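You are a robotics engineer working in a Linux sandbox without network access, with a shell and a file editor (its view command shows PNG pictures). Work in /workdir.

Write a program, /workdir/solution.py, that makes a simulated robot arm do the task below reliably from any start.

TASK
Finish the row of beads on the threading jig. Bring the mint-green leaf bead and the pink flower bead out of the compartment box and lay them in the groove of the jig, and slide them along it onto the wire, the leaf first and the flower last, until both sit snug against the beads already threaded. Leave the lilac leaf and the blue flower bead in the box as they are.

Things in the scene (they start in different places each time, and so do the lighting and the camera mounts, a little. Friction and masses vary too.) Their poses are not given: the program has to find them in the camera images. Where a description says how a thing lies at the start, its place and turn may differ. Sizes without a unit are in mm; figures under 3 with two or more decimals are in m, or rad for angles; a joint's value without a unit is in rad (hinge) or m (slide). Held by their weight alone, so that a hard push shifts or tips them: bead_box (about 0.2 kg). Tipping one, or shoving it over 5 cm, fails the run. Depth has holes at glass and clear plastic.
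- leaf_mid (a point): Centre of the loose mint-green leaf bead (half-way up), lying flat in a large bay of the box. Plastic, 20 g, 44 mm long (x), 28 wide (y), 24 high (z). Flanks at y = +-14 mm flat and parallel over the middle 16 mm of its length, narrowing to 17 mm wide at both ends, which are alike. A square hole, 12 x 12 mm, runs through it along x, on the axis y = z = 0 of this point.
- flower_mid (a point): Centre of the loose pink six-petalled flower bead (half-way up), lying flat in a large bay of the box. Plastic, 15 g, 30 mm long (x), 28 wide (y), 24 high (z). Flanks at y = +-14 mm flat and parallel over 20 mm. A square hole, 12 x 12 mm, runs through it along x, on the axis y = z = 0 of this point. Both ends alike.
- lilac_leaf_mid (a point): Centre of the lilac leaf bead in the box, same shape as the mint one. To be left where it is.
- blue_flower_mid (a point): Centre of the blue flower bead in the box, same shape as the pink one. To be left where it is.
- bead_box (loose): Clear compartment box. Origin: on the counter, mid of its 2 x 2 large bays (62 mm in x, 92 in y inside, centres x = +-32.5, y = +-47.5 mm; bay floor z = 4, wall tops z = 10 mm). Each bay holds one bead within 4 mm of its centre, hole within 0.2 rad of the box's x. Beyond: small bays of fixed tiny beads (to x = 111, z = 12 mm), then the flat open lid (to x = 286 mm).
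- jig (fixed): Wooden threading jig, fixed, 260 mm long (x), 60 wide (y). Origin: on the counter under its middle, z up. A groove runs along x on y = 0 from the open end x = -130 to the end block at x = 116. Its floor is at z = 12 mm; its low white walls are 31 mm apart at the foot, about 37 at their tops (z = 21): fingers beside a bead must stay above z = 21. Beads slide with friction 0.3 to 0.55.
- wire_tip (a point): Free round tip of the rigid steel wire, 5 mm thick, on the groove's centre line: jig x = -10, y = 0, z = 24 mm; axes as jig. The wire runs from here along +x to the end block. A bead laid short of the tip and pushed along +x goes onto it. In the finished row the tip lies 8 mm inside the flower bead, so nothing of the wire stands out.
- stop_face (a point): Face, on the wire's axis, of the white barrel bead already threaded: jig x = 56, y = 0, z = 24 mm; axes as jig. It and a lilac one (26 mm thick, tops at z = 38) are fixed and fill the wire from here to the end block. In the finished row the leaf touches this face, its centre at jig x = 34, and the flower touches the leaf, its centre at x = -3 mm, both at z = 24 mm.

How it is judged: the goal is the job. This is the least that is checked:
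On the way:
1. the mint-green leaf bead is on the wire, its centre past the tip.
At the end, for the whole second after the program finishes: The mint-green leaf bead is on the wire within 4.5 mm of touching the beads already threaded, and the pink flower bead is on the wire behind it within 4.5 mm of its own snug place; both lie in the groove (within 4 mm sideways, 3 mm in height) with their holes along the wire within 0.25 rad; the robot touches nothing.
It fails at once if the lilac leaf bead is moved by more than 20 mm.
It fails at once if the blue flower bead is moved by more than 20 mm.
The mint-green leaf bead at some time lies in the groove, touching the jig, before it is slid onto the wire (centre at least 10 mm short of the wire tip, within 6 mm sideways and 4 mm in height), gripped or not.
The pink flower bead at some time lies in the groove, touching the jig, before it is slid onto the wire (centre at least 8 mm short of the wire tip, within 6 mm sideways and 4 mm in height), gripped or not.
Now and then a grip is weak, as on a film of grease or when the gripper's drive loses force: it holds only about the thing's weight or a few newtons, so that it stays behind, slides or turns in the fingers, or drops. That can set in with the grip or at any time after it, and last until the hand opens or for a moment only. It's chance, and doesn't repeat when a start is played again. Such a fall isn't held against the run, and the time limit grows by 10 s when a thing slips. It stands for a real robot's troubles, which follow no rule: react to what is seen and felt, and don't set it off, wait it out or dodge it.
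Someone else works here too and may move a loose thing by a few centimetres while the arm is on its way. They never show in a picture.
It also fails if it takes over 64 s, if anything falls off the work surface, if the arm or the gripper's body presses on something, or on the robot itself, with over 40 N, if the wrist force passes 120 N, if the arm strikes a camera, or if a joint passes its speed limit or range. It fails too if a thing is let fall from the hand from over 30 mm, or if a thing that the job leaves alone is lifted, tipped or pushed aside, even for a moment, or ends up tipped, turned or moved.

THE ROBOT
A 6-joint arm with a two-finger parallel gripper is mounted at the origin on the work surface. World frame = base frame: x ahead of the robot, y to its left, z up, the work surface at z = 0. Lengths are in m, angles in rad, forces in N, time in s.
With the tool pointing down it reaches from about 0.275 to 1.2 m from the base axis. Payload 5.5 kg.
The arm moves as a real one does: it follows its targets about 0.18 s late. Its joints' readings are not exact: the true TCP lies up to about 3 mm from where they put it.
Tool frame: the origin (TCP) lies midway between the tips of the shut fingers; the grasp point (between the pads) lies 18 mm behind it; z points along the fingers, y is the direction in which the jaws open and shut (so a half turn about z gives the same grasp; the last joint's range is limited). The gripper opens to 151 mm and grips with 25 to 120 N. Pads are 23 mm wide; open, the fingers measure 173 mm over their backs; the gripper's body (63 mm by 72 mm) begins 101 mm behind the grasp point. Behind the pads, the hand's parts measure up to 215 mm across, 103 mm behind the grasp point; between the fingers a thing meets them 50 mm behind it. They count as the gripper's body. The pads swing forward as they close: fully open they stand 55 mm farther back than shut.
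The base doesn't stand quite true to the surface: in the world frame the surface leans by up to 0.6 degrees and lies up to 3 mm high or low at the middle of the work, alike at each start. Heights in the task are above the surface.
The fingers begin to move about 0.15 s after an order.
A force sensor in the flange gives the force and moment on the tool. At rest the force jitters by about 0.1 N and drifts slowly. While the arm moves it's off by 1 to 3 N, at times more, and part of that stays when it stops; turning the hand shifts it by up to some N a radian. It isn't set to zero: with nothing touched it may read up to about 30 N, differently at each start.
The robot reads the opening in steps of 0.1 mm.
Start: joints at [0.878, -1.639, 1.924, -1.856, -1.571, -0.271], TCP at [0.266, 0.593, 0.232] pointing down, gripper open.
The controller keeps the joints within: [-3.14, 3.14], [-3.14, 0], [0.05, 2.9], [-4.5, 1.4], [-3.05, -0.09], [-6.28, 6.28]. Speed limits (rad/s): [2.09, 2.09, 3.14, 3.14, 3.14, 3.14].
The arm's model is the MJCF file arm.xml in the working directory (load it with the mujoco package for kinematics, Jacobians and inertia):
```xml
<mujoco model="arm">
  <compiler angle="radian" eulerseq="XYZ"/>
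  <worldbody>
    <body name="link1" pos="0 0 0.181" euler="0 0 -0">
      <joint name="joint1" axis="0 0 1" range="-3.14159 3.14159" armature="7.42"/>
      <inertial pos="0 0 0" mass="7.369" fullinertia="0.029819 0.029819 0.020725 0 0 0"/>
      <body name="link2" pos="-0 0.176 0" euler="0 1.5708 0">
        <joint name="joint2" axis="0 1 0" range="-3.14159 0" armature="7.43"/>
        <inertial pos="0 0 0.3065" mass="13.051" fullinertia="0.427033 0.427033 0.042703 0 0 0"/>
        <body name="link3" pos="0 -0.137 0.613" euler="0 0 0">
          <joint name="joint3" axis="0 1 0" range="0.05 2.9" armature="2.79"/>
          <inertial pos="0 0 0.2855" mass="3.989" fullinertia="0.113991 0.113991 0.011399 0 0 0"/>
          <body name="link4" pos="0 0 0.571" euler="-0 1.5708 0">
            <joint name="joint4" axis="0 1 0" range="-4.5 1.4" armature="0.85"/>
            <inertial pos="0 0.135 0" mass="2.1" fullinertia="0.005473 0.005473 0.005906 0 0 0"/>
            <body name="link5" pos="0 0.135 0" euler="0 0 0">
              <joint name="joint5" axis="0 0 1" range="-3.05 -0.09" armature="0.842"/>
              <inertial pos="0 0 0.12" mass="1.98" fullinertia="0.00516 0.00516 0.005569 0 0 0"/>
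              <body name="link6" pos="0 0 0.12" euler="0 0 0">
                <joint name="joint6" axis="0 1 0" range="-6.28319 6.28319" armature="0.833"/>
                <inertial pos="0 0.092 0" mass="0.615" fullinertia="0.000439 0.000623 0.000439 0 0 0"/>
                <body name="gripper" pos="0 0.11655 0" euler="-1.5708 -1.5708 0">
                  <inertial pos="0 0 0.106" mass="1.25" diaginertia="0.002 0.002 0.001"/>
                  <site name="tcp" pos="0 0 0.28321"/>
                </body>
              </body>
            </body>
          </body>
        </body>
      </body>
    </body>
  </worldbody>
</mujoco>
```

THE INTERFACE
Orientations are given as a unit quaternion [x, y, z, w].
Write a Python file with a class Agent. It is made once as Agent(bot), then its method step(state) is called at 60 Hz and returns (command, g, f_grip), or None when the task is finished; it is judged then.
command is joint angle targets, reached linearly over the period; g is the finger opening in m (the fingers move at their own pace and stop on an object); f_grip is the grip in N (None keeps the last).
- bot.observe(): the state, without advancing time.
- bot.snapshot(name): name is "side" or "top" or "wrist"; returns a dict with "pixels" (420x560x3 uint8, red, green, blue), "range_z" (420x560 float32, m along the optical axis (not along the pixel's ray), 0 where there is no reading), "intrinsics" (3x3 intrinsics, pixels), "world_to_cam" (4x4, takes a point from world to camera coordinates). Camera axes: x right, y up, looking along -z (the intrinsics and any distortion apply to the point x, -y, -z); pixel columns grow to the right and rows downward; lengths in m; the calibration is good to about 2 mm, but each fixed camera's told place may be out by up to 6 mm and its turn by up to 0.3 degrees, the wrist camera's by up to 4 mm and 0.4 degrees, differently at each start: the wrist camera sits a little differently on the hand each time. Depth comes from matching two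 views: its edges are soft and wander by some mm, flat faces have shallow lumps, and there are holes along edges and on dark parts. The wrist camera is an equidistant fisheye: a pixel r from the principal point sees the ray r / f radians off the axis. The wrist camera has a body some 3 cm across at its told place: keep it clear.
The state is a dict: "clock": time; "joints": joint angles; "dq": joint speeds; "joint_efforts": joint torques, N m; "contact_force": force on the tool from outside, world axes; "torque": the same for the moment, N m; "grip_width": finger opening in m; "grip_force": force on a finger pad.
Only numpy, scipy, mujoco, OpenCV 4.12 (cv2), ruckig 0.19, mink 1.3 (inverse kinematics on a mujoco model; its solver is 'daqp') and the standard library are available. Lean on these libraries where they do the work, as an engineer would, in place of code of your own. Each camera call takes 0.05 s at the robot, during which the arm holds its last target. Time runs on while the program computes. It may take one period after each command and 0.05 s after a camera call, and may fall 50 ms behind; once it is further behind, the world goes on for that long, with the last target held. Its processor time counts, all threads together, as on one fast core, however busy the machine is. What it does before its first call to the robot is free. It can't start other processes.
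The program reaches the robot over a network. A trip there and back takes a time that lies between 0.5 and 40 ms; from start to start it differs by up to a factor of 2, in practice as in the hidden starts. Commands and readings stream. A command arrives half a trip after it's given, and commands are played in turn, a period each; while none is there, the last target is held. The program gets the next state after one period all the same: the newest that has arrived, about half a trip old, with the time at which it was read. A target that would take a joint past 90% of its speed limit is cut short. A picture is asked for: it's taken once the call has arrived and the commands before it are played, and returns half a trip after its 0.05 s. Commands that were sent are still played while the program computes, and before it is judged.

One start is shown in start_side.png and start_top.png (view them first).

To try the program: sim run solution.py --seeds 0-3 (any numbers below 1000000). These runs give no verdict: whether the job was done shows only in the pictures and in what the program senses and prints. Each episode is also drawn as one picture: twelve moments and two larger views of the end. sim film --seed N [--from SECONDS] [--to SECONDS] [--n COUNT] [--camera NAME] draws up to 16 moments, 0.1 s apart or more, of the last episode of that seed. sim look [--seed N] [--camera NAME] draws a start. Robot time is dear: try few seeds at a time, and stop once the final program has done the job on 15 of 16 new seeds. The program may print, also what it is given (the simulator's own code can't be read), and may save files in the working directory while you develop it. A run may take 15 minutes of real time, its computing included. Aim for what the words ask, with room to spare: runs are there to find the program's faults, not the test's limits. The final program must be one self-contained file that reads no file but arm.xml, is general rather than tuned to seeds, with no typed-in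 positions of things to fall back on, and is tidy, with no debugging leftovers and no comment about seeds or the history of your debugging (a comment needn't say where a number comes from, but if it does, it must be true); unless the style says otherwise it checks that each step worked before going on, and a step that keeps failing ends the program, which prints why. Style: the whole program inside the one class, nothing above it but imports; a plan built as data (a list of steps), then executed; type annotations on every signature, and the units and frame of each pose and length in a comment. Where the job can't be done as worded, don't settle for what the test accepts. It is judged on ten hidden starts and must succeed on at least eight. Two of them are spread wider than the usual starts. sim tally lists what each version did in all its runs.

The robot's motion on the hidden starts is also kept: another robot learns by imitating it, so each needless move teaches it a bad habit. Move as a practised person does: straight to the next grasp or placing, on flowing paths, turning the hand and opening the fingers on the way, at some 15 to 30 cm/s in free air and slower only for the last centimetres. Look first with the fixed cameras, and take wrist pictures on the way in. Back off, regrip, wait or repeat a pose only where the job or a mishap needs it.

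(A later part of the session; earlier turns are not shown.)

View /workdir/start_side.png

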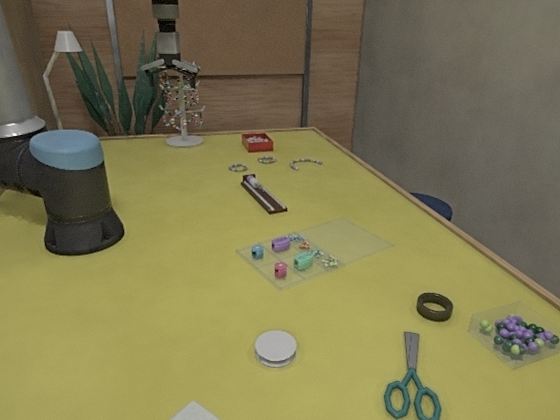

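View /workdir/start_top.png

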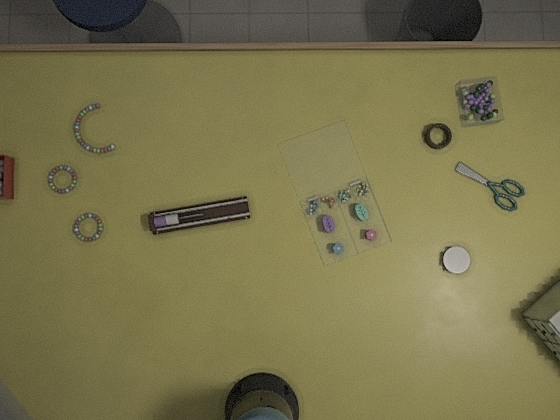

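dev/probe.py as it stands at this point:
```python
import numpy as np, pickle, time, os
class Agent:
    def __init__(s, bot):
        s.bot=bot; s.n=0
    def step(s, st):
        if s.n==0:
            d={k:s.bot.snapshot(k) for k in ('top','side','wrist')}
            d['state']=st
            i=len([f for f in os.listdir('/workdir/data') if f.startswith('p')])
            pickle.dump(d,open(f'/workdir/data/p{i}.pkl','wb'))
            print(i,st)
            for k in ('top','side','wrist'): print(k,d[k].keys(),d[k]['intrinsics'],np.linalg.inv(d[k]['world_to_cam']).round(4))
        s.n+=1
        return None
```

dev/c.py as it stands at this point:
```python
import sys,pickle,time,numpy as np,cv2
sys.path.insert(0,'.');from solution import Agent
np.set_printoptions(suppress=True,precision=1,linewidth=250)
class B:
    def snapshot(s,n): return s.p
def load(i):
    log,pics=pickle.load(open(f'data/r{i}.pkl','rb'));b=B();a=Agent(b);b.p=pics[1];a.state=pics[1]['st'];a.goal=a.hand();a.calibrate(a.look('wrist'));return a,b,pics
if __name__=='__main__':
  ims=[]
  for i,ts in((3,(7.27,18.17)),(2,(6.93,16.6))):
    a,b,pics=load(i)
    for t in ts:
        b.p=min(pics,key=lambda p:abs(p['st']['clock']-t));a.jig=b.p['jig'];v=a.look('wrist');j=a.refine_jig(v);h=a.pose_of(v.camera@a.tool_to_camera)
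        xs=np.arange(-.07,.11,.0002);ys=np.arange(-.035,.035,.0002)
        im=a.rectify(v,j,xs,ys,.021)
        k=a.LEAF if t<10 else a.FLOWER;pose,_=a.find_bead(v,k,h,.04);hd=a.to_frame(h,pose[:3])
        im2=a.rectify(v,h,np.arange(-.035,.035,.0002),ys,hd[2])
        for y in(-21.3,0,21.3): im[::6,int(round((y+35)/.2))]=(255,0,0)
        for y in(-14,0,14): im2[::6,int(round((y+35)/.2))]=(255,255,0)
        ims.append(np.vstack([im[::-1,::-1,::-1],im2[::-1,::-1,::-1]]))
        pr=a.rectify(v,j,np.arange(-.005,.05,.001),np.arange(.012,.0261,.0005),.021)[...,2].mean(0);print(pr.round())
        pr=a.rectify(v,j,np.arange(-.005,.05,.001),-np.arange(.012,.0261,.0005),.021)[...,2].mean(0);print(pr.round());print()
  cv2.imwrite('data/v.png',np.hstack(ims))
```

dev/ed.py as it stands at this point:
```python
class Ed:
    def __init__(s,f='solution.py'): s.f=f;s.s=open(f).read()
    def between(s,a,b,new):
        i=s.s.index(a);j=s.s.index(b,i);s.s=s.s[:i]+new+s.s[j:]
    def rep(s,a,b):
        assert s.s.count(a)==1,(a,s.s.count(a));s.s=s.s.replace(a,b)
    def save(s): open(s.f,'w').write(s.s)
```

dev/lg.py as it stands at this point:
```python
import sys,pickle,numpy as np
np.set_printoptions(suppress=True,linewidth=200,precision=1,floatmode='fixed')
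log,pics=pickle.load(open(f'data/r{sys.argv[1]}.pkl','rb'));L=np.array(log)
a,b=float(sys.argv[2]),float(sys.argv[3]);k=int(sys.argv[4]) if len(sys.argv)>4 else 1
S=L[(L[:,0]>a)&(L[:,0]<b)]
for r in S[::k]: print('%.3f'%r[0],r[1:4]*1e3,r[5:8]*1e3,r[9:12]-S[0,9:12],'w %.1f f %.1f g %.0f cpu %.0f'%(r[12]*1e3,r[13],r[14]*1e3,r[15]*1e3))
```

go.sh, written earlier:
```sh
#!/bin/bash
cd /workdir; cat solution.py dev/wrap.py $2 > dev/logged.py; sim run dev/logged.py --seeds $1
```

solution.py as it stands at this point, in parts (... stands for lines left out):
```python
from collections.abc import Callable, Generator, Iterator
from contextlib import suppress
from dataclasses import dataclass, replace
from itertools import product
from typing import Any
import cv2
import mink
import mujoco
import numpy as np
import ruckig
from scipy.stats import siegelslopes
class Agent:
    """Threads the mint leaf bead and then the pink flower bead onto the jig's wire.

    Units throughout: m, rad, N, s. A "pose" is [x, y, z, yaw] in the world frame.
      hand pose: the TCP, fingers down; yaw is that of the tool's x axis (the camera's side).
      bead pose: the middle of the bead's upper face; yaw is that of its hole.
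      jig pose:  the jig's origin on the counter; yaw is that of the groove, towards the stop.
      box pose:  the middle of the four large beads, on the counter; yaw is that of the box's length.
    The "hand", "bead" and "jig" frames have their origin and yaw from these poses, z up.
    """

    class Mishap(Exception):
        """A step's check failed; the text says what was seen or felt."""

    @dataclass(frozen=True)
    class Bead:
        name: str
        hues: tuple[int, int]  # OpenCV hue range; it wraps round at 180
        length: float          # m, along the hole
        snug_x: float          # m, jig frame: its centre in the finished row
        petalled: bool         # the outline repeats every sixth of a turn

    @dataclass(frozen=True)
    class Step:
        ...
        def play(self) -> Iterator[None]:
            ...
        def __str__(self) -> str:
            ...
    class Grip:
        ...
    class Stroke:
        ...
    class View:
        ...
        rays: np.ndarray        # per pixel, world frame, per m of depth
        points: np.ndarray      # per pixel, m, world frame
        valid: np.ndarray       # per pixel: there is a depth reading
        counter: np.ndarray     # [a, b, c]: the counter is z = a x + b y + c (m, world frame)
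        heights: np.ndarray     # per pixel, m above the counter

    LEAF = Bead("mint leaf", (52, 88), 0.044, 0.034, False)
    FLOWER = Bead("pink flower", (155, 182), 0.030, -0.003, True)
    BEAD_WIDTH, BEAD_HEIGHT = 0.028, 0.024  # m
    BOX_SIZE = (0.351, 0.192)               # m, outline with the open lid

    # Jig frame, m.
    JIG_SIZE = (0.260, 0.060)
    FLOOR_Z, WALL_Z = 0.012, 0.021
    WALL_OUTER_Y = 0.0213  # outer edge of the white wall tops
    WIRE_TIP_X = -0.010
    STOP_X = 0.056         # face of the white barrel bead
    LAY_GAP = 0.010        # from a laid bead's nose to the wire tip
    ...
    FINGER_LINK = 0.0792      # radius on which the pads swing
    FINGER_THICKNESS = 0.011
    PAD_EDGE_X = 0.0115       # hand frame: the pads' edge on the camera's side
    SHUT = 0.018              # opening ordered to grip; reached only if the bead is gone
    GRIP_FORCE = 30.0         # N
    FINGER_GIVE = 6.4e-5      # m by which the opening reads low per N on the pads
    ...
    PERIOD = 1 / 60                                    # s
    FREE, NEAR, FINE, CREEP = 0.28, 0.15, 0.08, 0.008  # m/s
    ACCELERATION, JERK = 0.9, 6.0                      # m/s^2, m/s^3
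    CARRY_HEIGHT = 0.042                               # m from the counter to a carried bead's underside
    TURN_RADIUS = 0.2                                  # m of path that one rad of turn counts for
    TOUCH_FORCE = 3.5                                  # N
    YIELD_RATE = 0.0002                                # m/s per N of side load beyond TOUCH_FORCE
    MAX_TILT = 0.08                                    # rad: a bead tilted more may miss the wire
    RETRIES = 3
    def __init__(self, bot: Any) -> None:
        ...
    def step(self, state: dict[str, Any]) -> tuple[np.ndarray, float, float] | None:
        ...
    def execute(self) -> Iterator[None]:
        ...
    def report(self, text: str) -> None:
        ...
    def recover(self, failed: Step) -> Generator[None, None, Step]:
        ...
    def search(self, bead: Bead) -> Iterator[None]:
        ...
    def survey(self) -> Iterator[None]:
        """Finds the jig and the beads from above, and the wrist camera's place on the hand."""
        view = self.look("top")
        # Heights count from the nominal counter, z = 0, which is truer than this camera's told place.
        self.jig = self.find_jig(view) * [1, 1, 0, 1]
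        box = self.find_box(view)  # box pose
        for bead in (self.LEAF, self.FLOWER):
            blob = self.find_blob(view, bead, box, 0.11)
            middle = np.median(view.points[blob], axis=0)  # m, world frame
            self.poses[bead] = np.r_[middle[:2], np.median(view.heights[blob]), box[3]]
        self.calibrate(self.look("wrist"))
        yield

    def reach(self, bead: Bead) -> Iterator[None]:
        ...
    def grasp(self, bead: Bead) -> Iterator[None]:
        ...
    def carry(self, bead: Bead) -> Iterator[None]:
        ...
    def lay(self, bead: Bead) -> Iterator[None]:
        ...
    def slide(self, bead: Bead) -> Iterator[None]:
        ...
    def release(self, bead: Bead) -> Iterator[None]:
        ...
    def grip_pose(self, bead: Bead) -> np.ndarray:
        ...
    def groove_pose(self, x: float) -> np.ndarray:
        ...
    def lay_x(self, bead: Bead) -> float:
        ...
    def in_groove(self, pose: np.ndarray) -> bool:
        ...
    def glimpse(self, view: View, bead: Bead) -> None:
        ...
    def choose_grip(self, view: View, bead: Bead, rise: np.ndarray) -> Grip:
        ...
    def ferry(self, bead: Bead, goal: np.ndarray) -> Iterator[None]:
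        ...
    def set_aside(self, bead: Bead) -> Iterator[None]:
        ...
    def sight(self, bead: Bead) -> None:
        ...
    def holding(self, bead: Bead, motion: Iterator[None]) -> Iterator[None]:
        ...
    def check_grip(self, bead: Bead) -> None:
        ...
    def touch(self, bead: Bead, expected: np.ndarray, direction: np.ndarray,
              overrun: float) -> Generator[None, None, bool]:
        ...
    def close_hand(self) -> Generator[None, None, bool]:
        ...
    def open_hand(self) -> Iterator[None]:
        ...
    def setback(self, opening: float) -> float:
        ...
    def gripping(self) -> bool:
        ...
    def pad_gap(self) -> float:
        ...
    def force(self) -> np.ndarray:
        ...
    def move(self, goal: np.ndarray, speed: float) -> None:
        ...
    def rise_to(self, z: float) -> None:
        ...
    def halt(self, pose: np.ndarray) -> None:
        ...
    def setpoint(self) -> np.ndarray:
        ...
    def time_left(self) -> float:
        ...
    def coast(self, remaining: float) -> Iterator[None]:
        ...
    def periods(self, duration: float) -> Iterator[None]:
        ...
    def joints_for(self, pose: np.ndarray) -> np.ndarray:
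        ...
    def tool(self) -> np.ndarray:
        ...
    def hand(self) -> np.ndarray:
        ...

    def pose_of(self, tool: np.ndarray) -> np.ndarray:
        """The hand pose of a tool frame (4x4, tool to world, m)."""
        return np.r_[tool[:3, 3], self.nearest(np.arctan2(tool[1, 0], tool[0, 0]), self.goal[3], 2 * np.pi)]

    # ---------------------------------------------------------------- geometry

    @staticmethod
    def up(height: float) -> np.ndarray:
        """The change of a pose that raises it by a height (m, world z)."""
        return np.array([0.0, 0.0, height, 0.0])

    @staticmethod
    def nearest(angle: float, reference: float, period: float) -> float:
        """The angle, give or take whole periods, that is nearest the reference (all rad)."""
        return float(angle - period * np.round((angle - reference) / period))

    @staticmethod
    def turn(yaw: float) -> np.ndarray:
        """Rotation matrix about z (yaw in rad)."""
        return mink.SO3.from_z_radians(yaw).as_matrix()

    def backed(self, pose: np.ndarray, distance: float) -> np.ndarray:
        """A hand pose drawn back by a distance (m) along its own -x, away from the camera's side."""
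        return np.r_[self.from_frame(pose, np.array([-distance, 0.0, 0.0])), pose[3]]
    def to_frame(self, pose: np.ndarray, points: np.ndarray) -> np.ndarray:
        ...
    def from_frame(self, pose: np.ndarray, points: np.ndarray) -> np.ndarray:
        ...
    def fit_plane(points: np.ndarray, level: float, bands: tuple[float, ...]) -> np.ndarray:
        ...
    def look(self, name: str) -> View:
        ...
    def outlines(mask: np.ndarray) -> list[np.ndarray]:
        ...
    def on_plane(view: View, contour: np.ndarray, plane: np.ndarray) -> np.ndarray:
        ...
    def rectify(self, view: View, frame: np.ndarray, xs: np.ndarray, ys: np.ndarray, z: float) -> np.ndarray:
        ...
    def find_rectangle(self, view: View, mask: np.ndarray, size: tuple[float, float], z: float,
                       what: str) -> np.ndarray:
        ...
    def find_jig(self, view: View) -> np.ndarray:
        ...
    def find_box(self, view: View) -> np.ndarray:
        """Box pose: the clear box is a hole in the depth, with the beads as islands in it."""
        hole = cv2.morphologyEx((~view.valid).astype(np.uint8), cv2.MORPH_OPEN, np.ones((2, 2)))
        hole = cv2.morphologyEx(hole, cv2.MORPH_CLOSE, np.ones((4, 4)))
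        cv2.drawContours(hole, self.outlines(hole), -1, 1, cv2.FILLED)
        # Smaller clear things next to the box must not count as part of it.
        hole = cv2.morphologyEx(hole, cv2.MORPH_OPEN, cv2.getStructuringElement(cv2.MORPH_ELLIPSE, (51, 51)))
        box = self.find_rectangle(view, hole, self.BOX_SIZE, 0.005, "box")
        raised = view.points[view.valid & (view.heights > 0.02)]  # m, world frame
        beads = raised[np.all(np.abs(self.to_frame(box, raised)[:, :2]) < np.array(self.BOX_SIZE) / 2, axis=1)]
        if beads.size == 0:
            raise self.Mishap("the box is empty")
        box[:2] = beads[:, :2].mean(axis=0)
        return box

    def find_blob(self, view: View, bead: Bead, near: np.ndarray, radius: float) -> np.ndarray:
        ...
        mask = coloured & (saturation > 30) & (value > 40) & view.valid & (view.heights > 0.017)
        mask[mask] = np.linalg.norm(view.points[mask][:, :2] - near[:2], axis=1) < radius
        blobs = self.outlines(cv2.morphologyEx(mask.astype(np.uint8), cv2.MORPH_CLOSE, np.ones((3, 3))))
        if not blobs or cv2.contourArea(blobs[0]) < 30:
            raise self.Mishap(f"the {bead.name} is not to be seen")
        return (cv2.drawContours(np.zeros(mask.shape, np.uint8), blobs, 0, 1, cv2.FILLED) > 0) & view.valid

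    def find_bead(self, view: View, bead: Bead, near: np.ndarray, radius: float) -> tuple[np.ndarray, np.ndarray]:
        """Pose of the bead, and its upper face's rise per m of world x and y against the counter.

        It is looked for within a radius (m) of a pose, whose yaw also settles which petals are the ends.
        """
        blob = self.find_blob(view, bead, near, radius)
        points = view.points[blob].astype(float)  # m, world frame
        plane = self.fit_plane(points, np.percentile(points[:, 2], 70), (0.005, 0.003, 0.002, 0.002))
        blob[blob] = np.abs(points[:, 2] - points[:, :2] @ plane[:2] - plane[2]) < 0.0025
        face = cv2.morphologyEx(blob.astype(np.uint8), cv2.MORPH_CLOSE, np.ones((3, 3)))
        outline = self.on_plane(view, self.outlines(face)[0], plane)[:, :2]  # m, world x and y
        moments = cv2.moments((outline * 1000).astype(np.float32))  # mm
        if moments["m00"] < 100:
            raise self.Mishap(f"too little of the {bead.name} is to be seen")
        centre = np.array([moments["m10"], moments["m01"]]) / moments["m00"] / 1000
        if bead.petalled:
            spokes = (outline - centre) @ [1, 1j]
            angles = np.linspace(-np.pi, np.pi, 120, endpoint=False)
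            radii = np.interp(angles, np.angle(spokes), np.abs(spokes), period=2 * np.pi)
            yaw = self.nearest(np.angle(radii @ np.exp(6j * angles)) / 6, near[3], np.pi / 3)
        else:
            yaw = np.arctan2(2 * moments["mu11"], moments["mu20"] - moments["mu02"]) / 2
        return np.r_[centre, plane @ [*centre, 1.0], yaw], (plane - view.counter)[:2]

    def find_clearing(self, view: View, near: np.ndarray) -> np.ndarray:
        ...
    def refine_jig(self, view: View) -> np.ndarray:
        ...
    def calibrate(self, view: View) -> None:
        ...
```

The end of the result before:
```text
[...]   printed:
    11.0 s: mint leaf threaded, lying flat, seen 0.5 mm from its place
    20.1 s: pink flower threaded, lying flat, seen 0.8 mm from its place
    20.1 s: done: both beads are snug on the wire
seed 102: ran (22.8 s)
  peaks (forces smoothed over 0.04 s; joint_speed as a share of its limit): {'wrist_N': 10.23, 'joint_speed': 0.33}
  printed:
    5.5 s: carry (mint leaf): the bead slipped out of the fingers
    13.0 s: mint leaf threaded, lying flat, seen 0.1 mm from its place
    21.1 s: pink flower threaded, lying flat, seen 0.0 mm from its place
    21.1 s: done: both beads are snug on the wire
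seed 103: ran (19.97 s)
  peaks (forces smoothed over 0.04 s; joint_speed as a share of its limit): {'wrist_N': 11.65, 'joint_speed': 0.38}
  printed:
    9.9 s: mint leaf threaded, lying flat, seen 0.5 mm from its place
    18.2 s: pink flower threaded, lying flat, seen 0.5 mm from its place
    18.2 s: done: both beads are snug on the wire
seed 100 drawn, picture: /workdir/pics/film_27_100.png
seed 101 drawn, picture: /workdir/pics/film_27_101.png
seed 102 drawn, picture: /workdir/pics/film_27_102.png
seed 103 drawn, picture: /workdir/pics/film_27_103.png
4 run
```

```bash
cd /workdir; sim run dev/probe.py --seeds 100 >/dev/null; cat > dev/i.py <<'E'
from c import *
d=pickle.load(open('data/p2.pkl','rb'));b=B();a=Agent(b);a.state=d['state'];a.goal=a.hand();b.p=d['top'];v=a.look('top');bx=a.find_box(v);print(bx*1e3)
m=(v.valid&(v.heights>.017)&(np.linalg.norm(v.points[...,:2]-bx[:2],axis=-1)<.14)).astype('u1');n,l,st,_=cv2.connectedComponentsWithStats(m)
for k in range(1,n):
    if st[k,4]>30:
        print(st[k],np.median(v.hsv[l==k],0),a.to_frame(bx,v.points[l==k].mean(0))*1e3);x,y,w,h=st[k,:4]
        if st[k,4]<130:print((v.hsv[...,0]*(l==k))[y:y+h,x:x+w])
cv2.imwrite('data/v.png',cv2.resize(v.rgb[...,::-1],None,fx=2.5,fy=2.5))
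E
python dev/i.py
```

View /workdir/data/v.png

```text
[ 579.3 -239.1    0.6 3004.6]
[315 165  11  13 101] [  5.  73. 122.] [-34.4 -64.1  25.4]
[[ 0  0  0  0  0 16 15  0  0  0  0]
 [ 0  0  0  0 11  9  9 11  0  0  0]
 [ 0 15 11  8  6  4  5  6  9 12  0]
 [16 11  6  4  3  3  3  3  4  8 13]
 [13  7  3  2  3  3  3  3  3  5 10]
 [11  5  2  2  3  5  5  3  3  4  9]
 [11  5  2  1  3  5  5  3  2  4  0]
 [11  5  1  1  2  3  3  2  2  4 10]
 [12  6  2  0  0  1  1  2  3  6 12]
 [ 0  9  4  2  1  1  2  3  6 10  0]
 [ 0  0  8  0  3  3  3  7 10 14  0]
 [ 0  0  0  0  8  8  9 11  0  0  0]
 [ 0  0  0  0  0 13  0  0  0  0  0]]
[351 167  13  19 190] [ 59.  47. 131.] [-30.6  32.7  27.6]
[313 190  12  12 106] [ 73.  28. 119.] [ 31.  -61.3  28.2]
[[ 0  0  0  0  0  0 39 41 38  0  0  0]
 [ 0  0 33 38 44 55 63 63 54  0  0  0]
 [ 0 33 41 55 69 78 78 80 76 66 46  0]
 [ 0 36 53 75 81 81 81 84 84 80 60 42]
 [ 0 41 68 81 84 78 78 78 81 83 73 48]
 [ 0 46 75 84 84 78 70 73 81 81 75 48]
 [ 0 50 78 86 84 78 71 75 81 81 73  0]
 [35 51 76 86 86 84 81 81 81 81 68  0]
 [34 45 68 84 88 88 86 86 84 78 57  0]
 [ 0 36 48 71 81 85 86 84 78 68 46  0]
 [ 0  0  0 46 60 71 73 71 60 47  0  0]
 [ 0  0  0 34 39 43 45  0  0  0  0  0]]
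[350 192  13  18 187] [148.  35. 111.] [33.2 35.8 27.2]
```

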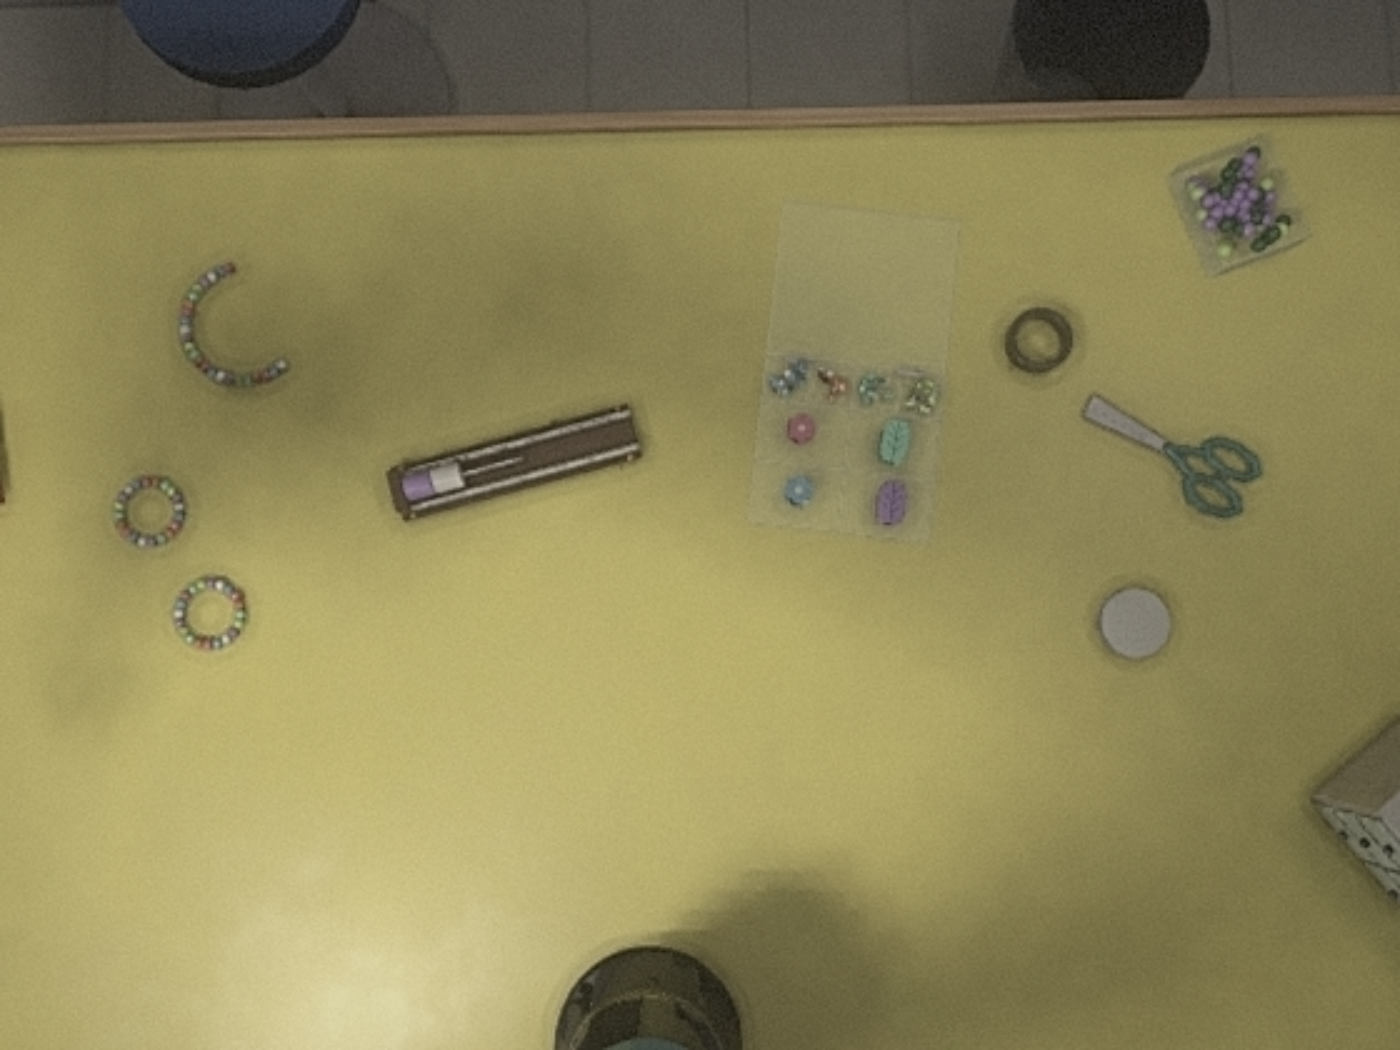

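```bash
cd /workdir; cat > dev/j.py <<'E'
from c import *
import glob
seen=set();S=[]
for i in range(2,len(glob.glob('data/r*.pkl'))):
    pics=pickle.load(open(f'data/r{i}.pkl','rb'))[1];key=round(pics[0]['world_to_cam'][0,3],5)
    if key not in seen: seen.add(key);S.append((pics[0],pics[1],pics[2],pics[1]['st']))
d=pickle.load(open('data/p2.pkl','rb'));S.append((d['top'],d['wrist'],None,d['state']))
if __name__=='__main__':
 for top,wr,w2,st in S:
    b=B();a=Agent(b);a.state=st;a.goal=a.hand();b.p=top;v=a.look('top');bx=a.find_box(v);b.p=wr;w=a.look('wrist')
    f=lambda v:(lambda c:np.r_[c[0]/c[1],c[2]/c[1]]*100)(np.median(v.rgb[v.valid&(abs(v.heights)<.003)],0))
    out=[f(v),f(w)]
    for vv in [v]+([] if w2 is None else [None]):
        if vv is None: b.p=w2;vv=a.look('wrist')
        m=(vv.valid&(vv.heights>.02)&(vv.heights<.034)&(np.linalg.norm(vv.points[...,:2]-bx[:2],axis=-1)<.1)).astype('u1');n,l,s,_=cv2.connectedComponentsWithStats(m)
        ks=1+np.argsort(-s[1:,4])[:5]
        out.append([(int(s[k,4]),int(np.mean(vv.rgb[l==k][:,0].astype(int)-vv.rgb[l==k][:,1]))) if vv is v else tuple(int(x) for x in np.median(vv.hsv[l==k],0)[:2]) for k in ks if vv is v or s[k,4]>200])
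    print(*out)
E
python dev/j.py
```

```text
[105.1  62.3] [106.2  59.9] [(159, -26), (156, 16), (95, 40), (92, -15)] [(135, 67), (75, 57), (167, 90)]
[105.2  62.7] [105.9  58.2] [(188, -24), (175, 14), (111, 30), (100, -14), (1, -7)] [(78, 66), (135, 74), (167, 90), (100, 74)]
[105.7  62.1] [105.7  59.2] [(165, -28), (165, 16), (90, -16), (88, 38)] [(78, 62), (135, 67), (168, 86), (101, 60)]
[105.   62.6] [106.   58.7] [(176, -27), (156, 15), (105, 34), (91, -16)] [(134, 76), (78, 69), (102, 81), (167, 90)]
[103.8  62.1] [105.8  57.7] [(180, 12), (176, -26), (96, 28), (93, -16)] [(77, 67), (135, 69), (101, 75), (168, 93)]
[105.7  63.1] [105.5  57.7] [(173, -22), (163, 14), (103, -12), (85, 32), (1, -12)] [(134, 77), (79, 67), (167, 95), (98, 57)]
[105.3  61.8] [106.5  58.4] [(182, 13), (179, -22), (105, 31), (90, -12)] [(135, 72), (78, 64), (102, 76), (167, 95)]
[105.8  63.5] [104.7  59.3] [(171, 16), (170, -26), (99, 36), (98, -15)] [(79, 71), (133, 75), (166, 93), (102, 82)]
[105.6  62.1] [106.2  59. ] [(184, 13), (174, -25), (107, 32), (102, -14)] [(78, 66), (134, 69), (101, 67), (168, 77)]
[106.8  62.3] [105.8  57.4] [(181, 14), (178, -20), (100, 33), (100, -10)] [(73, 59), (171, 81), (99, 61), (136, 61)]
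[106.   63.2] [106.   58.1] [(170, -20), (167, 12), (97, 29), (78, -11)] [(76, 66), (136, 69), (100, 71), (168, 93)]
[106.2  61.6] [105.8  59.1] [(184, 17), (177, -29), (112, 38), (98, -17), (1, -21)] [(79, 64), (134, 61), (102, 79), (166, 92)]
[104.6  63.8] [105.9  58.6] [(179, 12), (174, -23), (99, -12), (97, 30)] [(77, 64), (135, 62), (168, 89), (101, 66)]
[105.   62.9] [105.5  60.1] [(175, 14), (167, -28), (96, 36), (92, -16)] [(134, 77), (79, 71), (102, 82), (166, 95)]
[105.8  62.5] [105.7  58.9] [(195, 13), (187, -22), (98, -13), (94, 32)] [(136, 63), (75, 63), (169, 86), (101, 70)]
[106.4  63.1] [105.3  58.6] [(185, -19), (178, 13), (106, -10), (94, 28)]
```

```bash
cd /workdir; cat > dev/x.py <<'E'
from ed import Ed
e=Ed()
e.between("        box = self.find_box(view)  # box pose","        self.calibrate(","        self.poses = self.find_beads(view, self.find_box(view))\n")
e.rep('''the middle of the four large beads, on the counter; yaw is that of the box's length.''','''the middle of the box with its open lid, on the counter; yaw is that of its length.''')
e.between('''        box = self.find_rectangle(view, hole''','''    def find_bead(self''','''        return self.find_rectangle(view, hole, self.BOX_SIZE, 0.005, "box")

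    def find_beads(self, view: View, box: np.ndarray) -> dict[Bead, np.ndarray]:
        """Rough bead poses from above, where the beads are too small for their hues to be trusted.

        Of the four tall things in the box, the mint leaf is the greener of the two larger ones
        and the pink flower the redder of the two smaller ones.
        """
        tall = view.valid & (view.heights > 0.02)
        tall[tall] = np.all(np.abs(self.to_frame(box, view.points[tall])[:, :2]) < np.array(self.BOX_SIZE) / 2, axis=1)
        blobs = self.blobs(tall, 4)
        if len(blobs) < 4 or blobs[3].sum() < 40:
            raise self.Mishap("the four beads are not to be seen in the box")
        redness = [float(np.mean(view.rgb[blob] @ [1, -1, 0])) for blob in blobs]
        chosen = {self.LEAF: blobs[np.argmin(redness[:2])], self.FLOWER: blobs[2 + np.argmax(redness[2:])]}
        return {bead: np.r_[view.points[blob][:, :2].mean(axis=0), np.median(view.heights[blob]), box[3]]
                for bead, blob in chosen.items()}

    def find_blob(self, view: View, bead: Bead, near: np.ndarray, radius: float) -> np.ndarray:
        """Mask of the bead in a wrist picture, told by colour and height, within a radius (m) of a pose."""
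        hue, saturation, value = cv2.split(view.hsv)
        coloured = (hue.astype(np.int16) - bead.hues[0]) % 180 <= bead.hues[1] - bead.hues[0]
        mask = coloured & (saturation > 30) & (value > 40) & view.valid & (view.heights > 0.017)
        mask[mask] = np.linalg.norm(view.points[mask][:, :2] - near[:2], axis=1) < radius
        blobs = self.blobs(cv2.morphologyEx(mask.astype(np.uint8), cv2.MORPH_CLOSE, np.ones((3, 3))), 1)
        if not blobs or blobs[0].sum() < 100:
            raise self.Mishap(f"the {bead.name} is not to be seen")
        filled = cv2.drawContours(np.zeros(mask.shape, np.uint8), self.outlines(blobs[0]), 0, 1, cv2.FILLED)
        return (filled > 0) & view.valid

''')
e.rep('''    @staticmethod
    def outlines(''','''    @staticmethod
    def blobs(mask: np.ndarray, count: int) -> list[np.ndarray]:
        """Masks of up to a count of a mask's blobs, the largest first."""
        _, labels, stats, _ = cv2.connectedComponentsWithStats(mask.astype(np.uint8))
        return [labels == int(label) for label in 1 + np.argsort(-stats[1:, cv2.CC_STAT_AREA])[:count]]

    @staticmethod
    def outlines(''')
e.rep("(155, 182)","(155, 184)")
e.rep("# OpenCV hue range; it wraps round at 180","# OpenCV hue range in wrist pictures; it wraps round at 180")
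e.save()
E
python dev/x.py; cat > dev/k.py <<'E'
from j import *
for top,wr,w2,st in S:
    b=B();b.snapshot=lambda n:{'top':top,'wrist':wr}[n];a=Agent(b);a.state=st;a.goal=a.hand();list(a.survey())
    o=[a.camera_shift*1e3,a.jig*1e3]
    if w2 is not None:
        b.snapshot=lambda n:w2;t=time.process_time();v=a.look('wrist')
        for k in a.poses:
            try:o.append((a.find_bead(v,k,a.poses[k],.1)[0]-a.poses[k])[:3]*1e3)
            except a.Mishap as m:o.append(m)
        o.append(round(time.process_time()-t,3))
    else:o.append([p*1e3 for p in a.poses.values()])
    print(*o)
E
python dev/k.py; awk 'length>120{print FILENAME": "FNR": "length}' solution.py; dev/go.sh 100
```

```text
[ 4.   2.1 -0.5] [ 556.7  192.    -0.  1516.7] [  1.8 -11.7  -1.3] [  4.1 -15.3  -0.3] 0.03
[ 0.3  3.  -1. ] [ 520.9   50.3    0.  1698.9] [-5.2 -4.5  0.5] [-5.1 -5.2 -0.4] 0.03
[ 1.2 -1.1  2.4] [ 498.7   94.5   -0.  1375.6] [ 5.4 -2.7 -2.3] [ 4.2 -2.2  0.3] 0.03
[ 1.5  0.7 -2.2] [ 449.6  214.7   -0.  1365.7] [-2.4  0.1 -1.3] [-1.7 -1.8 -1.1] 0.031
[ 0.1 -2.7  0. ] [ 433.8  183.8   -0.  1297.5] [ 2.9 -4.4 -1.5] [ 0.   4.4 -0.4] 0.029
[0.6 3.4 0.9] [ 642.6  116.5    0.  1291. ] [-5.8 -6.1  1.8] [0.7 0.  0.8] 0.027
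[ 0.1  1.3 -3. ] [ 581.6  117.9    0.  1481.1] [-1.  -1.6  0.5] [-1.1 -1.4  3.1] 0.03
[ 2.4  0.8 -1.6] [ 458.   129.    -0.  1738.9] [-0.5 -1.9 -3.8] [-0.7 -1.8 -3.2] 0.027
[ 2.4  1.6 -1.2] [ 555.   100.6   -0.  1495.3] [-1.9 -1.2  0.9] [ 3.3 -9.1 -0.2] 0.029
[0.5 0.1 1.5] [ 639.4  168.8    0.  1825.8] [-4.9 -7.2  3.1] [-5.9 -7.   5.1] 0.03
[3.9 2.  2.1] [ 470.8   67.6    0.  1761.8] [-0.1 -3.2  1.1] [-0.8 -2.3  2.7] 0.029
[-0.3  3.1  1.9] [ 413.3  143.2    0.  1338.6] [ 2.3 -3.2  3.1] [ 8.9 -6.6  0.5] 0.03
[-0.9  0.9 -1.9] [ 420.7  177.7    0.  1281.2] [-4.4 -7.2 -1.2] [-4.3 -7.  -0.7] 0.03
[ 1.9 -0.3 -3.2] [ 601.7  178.8   -0.  1353.3] [-0.9 -6.4 -1.5] [-1.1 -6.5 -0.3] 0.03
[ 0.7  2.3 -0.5] [ 622.3  211.2   -0.  1709.4] [-0.4 -7.7  4.3] [-0.4 -9.8  0.7] 0.031
[ 1.5  2.8 -0.1] [ 593.   119.    -0.  1815.4] [array([ 605.4, -275.9,   27.2, 3004.6]), array([ 622.9, -180.5,   26.3, 3004.6])]
seed 100: ran (20.39 s)
  peaks (forces smoothed over 0.04 s; joint_speed as a share of its limit): {'wrist_N': 10.28, 'joint_speed': 0.35}
  printed:
      0.13 survey jig [ 593.   119.    -0.  1815.4] shift [ 1.5  2.8 -0.1]
      3.82 bead mint leaf [ 608.  -273.5   27.5 -194.9] [ 1.9 12.4]
      4.33 bead mint leaf [ 608.  -272.3   27.5 -226.9] [ 1.5 -6.3]
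      4.33 bead pink flower [ 625.7 -176.6   26.3 3001.6] [-18.9  -5.9]
      7.13 bead mint leaf [  603.7    49.1    65.3 -1471.5] [23.5  5.9]
      7.13 jig [ 598.   125.8   -2.  1821.9]
      7.13 held [ 1.1  0.  11.6] 0.004
      7.48 bead mint leaf [  603.9    78.7    62.4 -1308.4] [26.   4.2]
      7.48 jig [ 598.5  125.5   -2.  1810.6]
      7.48 held [ 1.2  0.  11.6] -0.002
      8.43 touch True past expected -0.39 w 28.0 31.4
      10.25 touch True past expected 1.15 w 28.0 30.7
      10.65 bead mint leaf [  590.2   159.3    33.8 -1299.5] [ 6.8 10.2]
    10.7 s: mint leaf threaded, lying flat, seen 0.7 mm from its place
      12.47 bead pink flower [ 625.  -176.6   27.2 3025.3] [-6.2 14.6]
      12.98 bead pink flower [ 625.4 -175.6   27.  3037.4] [ 3.4 -9.7]
      15.68 bead pink flower [ 608.6   66.4   63.2 1615.1] [23.2  3.6]
      15.68 held [ 0.8  0.  11.6] 0.002
      15.98 bead pink flower [ 606.8   89.8   61.3 1774.7] [31.5  0.2]
      15.98 held [ 0.8  0.  11.5] -0.007
      16.93 touch True past expected -0.28 w 28.1 31.2
      18.24 touch True past expected 1.43 w 28.1 30.5
      18.64 bead pink flower [ 598.7  123.7   33.9 1790.3] [12.4 -3.7]
    18.6 s: pink flower threaded, lying flat, seen 1.2 mm from its place
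    18.6 s: done: both beads are snug on the wire
    saved r 20
seed 100 drawn, picture: /workdir/pics/film_29_100.png
1 run
```

```bash
cd /workdir; cat > dev/l.py <<'E'
from c import *
import solution
a,b,pics=load(20);ims=[]
o=solution.siegelslopes
def sp(m,x): r=o(m,x);print((m*1e3).round(1));return r
solution.siegelslopes=sp
for t in(7.13,7.48):
    b.p=min(pics,key=lambda p:abs(p['st']['clock']-t));a.jig=b.p['jig'];v=a.look('wrist');j=a.refine_jig(v)
    im=a.rectify(v,j,np.arange(-.05,.11,.0002),np.arange(-.04,.04,.0002),.021)
    for y in(-21.3,0,21.3): im[::6,int(round((y+40)/.2))]=(255,0,0)
    ims.append(im[::-1,::-1,::-1].astype('u1'))
cv2.imwrite('data/v.png',np.hstack(ims))
E
python dev/l.py; python dev/lg.py 20 8.4 10.4 6
```

View /workdir/data/v.png

```text
[-6.8 -6.8 -6.6 -6.6 -6.6 -6.6 -6.6 -6.6 -6.6 -6.6 -6.6 -6.6 -6.6 -6.6 -6.6 -6.6 -6.6 -6.4 -6.4 -6.6 -6.6 -6.4 -6.4 -6.4 -6.4 -6.4 -6.4 -6.4 -6.4 -6.4 -6.2 -6.2 -6.4 -6.2 -6.2 -6.  -6.  -6.  -6.  -6.  -6.  -6.  -5.8 -5.8 -5.8 -5.8 -6.2 -6.2 -6.4
 -6.4 -6.4 -6.2 -6.2 -6.2 -6.2]
[-0.2 -0.2 -0.2 -0.2 -0.2 -0.2 -0.2 -0.2 -0.4 -0.4 -0.4 -0.4 -0.4 -0.4 -0.4 -0.4 -0.4 -0.4 -0.4 -0.4 -0.4 -0.4 -0.4 -0.4 -0.4 -0.4 -0.6 -0.8 -0.8 -0.8 -0.8 -0.8 -0.8 -0.8 -1.  -1.  -1.  -1.  -1.  -1.  -1.  -1.2 -1.2 -1.  -1.  -1.  -1.  -1.  -1.
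 -1.  -1.  -1.  -1.  -1.2 -1.2 -1.4 -1.4 -1.4 -1.4 -1.4 -1.6 -1.6 -1.6 -1.6 -1.6 -1.6 -1.6 -1.8]
8.417 [608.7  83.6  22.8] [609.2  83.5  22.5] [0.0 0.0 0.0] w 26.0 f 31.6 g 18 cpu 0
8.517 [608.5  84.6  22.8] [609.0  83.6  22.7] [ 1.4 -0.7 -7.1] w 26.0 f 30.8 g 18 cpu 0
8.617 [607.1  90.2  22.8] [608.6  84.0  22.7] [ 1.3 -0.9 -8.2] w 26.0 f 30.6 g 18 cpu 0
8.717 [605.2  97.9  22.7] [608.0  86.5  22.7] [ 2.4 -0.9 -8.4] w 26.0 f 30.6 g 18 cpu 0
8.817 [603.3 105.7  22.6] [606.7  91.9  22.7] [ 1.6 -1.6 -8.9] w 26.0 f 30.6 g 18 cpu 1
8.917 [601.4 113.5  22.6] [605.0  98.8  22.7] [ 1.3 -0.8 -7.6] w 26.0 f 30.6 g 18 cpu 0
9.017 [599.5 121.3  22.5] [603.2 106.2  22.6] [ 1.1 -0.7 -7.3] w 26.0 f 30.7 g 18 cpu 1
9.117 [597.6 129.0  22.5] [601.4 113.9  22.6] [ 0.3 -1.4 -8.3] w 26.0 f 30.7 g 18 cpu 2
9.217 [595.7 136.8  22.5] [599.5 121.6  22.6] [ 1.6 -1.6 -7.3] w 26.0 f 30.7 g 18 cpu 1
9.317 [593.8 144.6  22.4] [597.7 129.4  22.5] [ 1.5 -2.4 -8.5] w 26.0 f 30.7 g 18 cpu 0
9.417 [592.1 151.9  22.4] [595.8 137.1  22.5] [ 1.3 -0.9 -6.9] w 26.0 f 30.7 g 18 cpu 0
9.517 [591.2 155.4  22.3] [593.9 144.7  22.5] [ 1.1 -0.4 -7.4] w 26.0 f 30.8 g 18 cpu 2
9.617 [591.0 156.4  22.3] [592.5 150.7  22.4] [ 1.2 -0.6 -7.0] w 26.0 f 30.8 g 18 cpu 1
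9.717 [590.8 157.2  22.3] [591.7 154.1  22.4] [ 1.1 -1.0 -6.4] w 26.0 f 30.8 g 18 cpu 0
9.817 [590.6 157.9  22.2] [591.3 155.8  22.4] [ 1.4 -0.8 -6.3] w 26.0 f 30.9 g 18 cpu 0
9.917 [590.4 158.7  22.2] [591.0 157.0  22.4] [ 0.7 -0.9 -6.5] w 26.0 f 30.9 g 18 cpu 1
10.017 [590.2 159.5  22.2] [590.8 157.9  22.4] [ 1.2 -1.2 -5.9] w 26.0 f 30.9 g 18 cpu 0
10.117 [590.0 160.3  22.2] [590.6 158.7  22.4] [ 1.1 -1.6 -6.3] w 26.0 f 30.9 g 18 cpu 1
10.217 [590.7 158.6  22.4] [590.6 158.9  22.4] [ 2.3 -6.7 -8.1] w 26.0 f 30.7 g 18 cpu 1
10.317 [590.7 158.6  22.4] [590.6 158.8  22.4] [ 1.5 -3.1 -8.2] w 26.0 f 30.7 g 50 cpu 0
```

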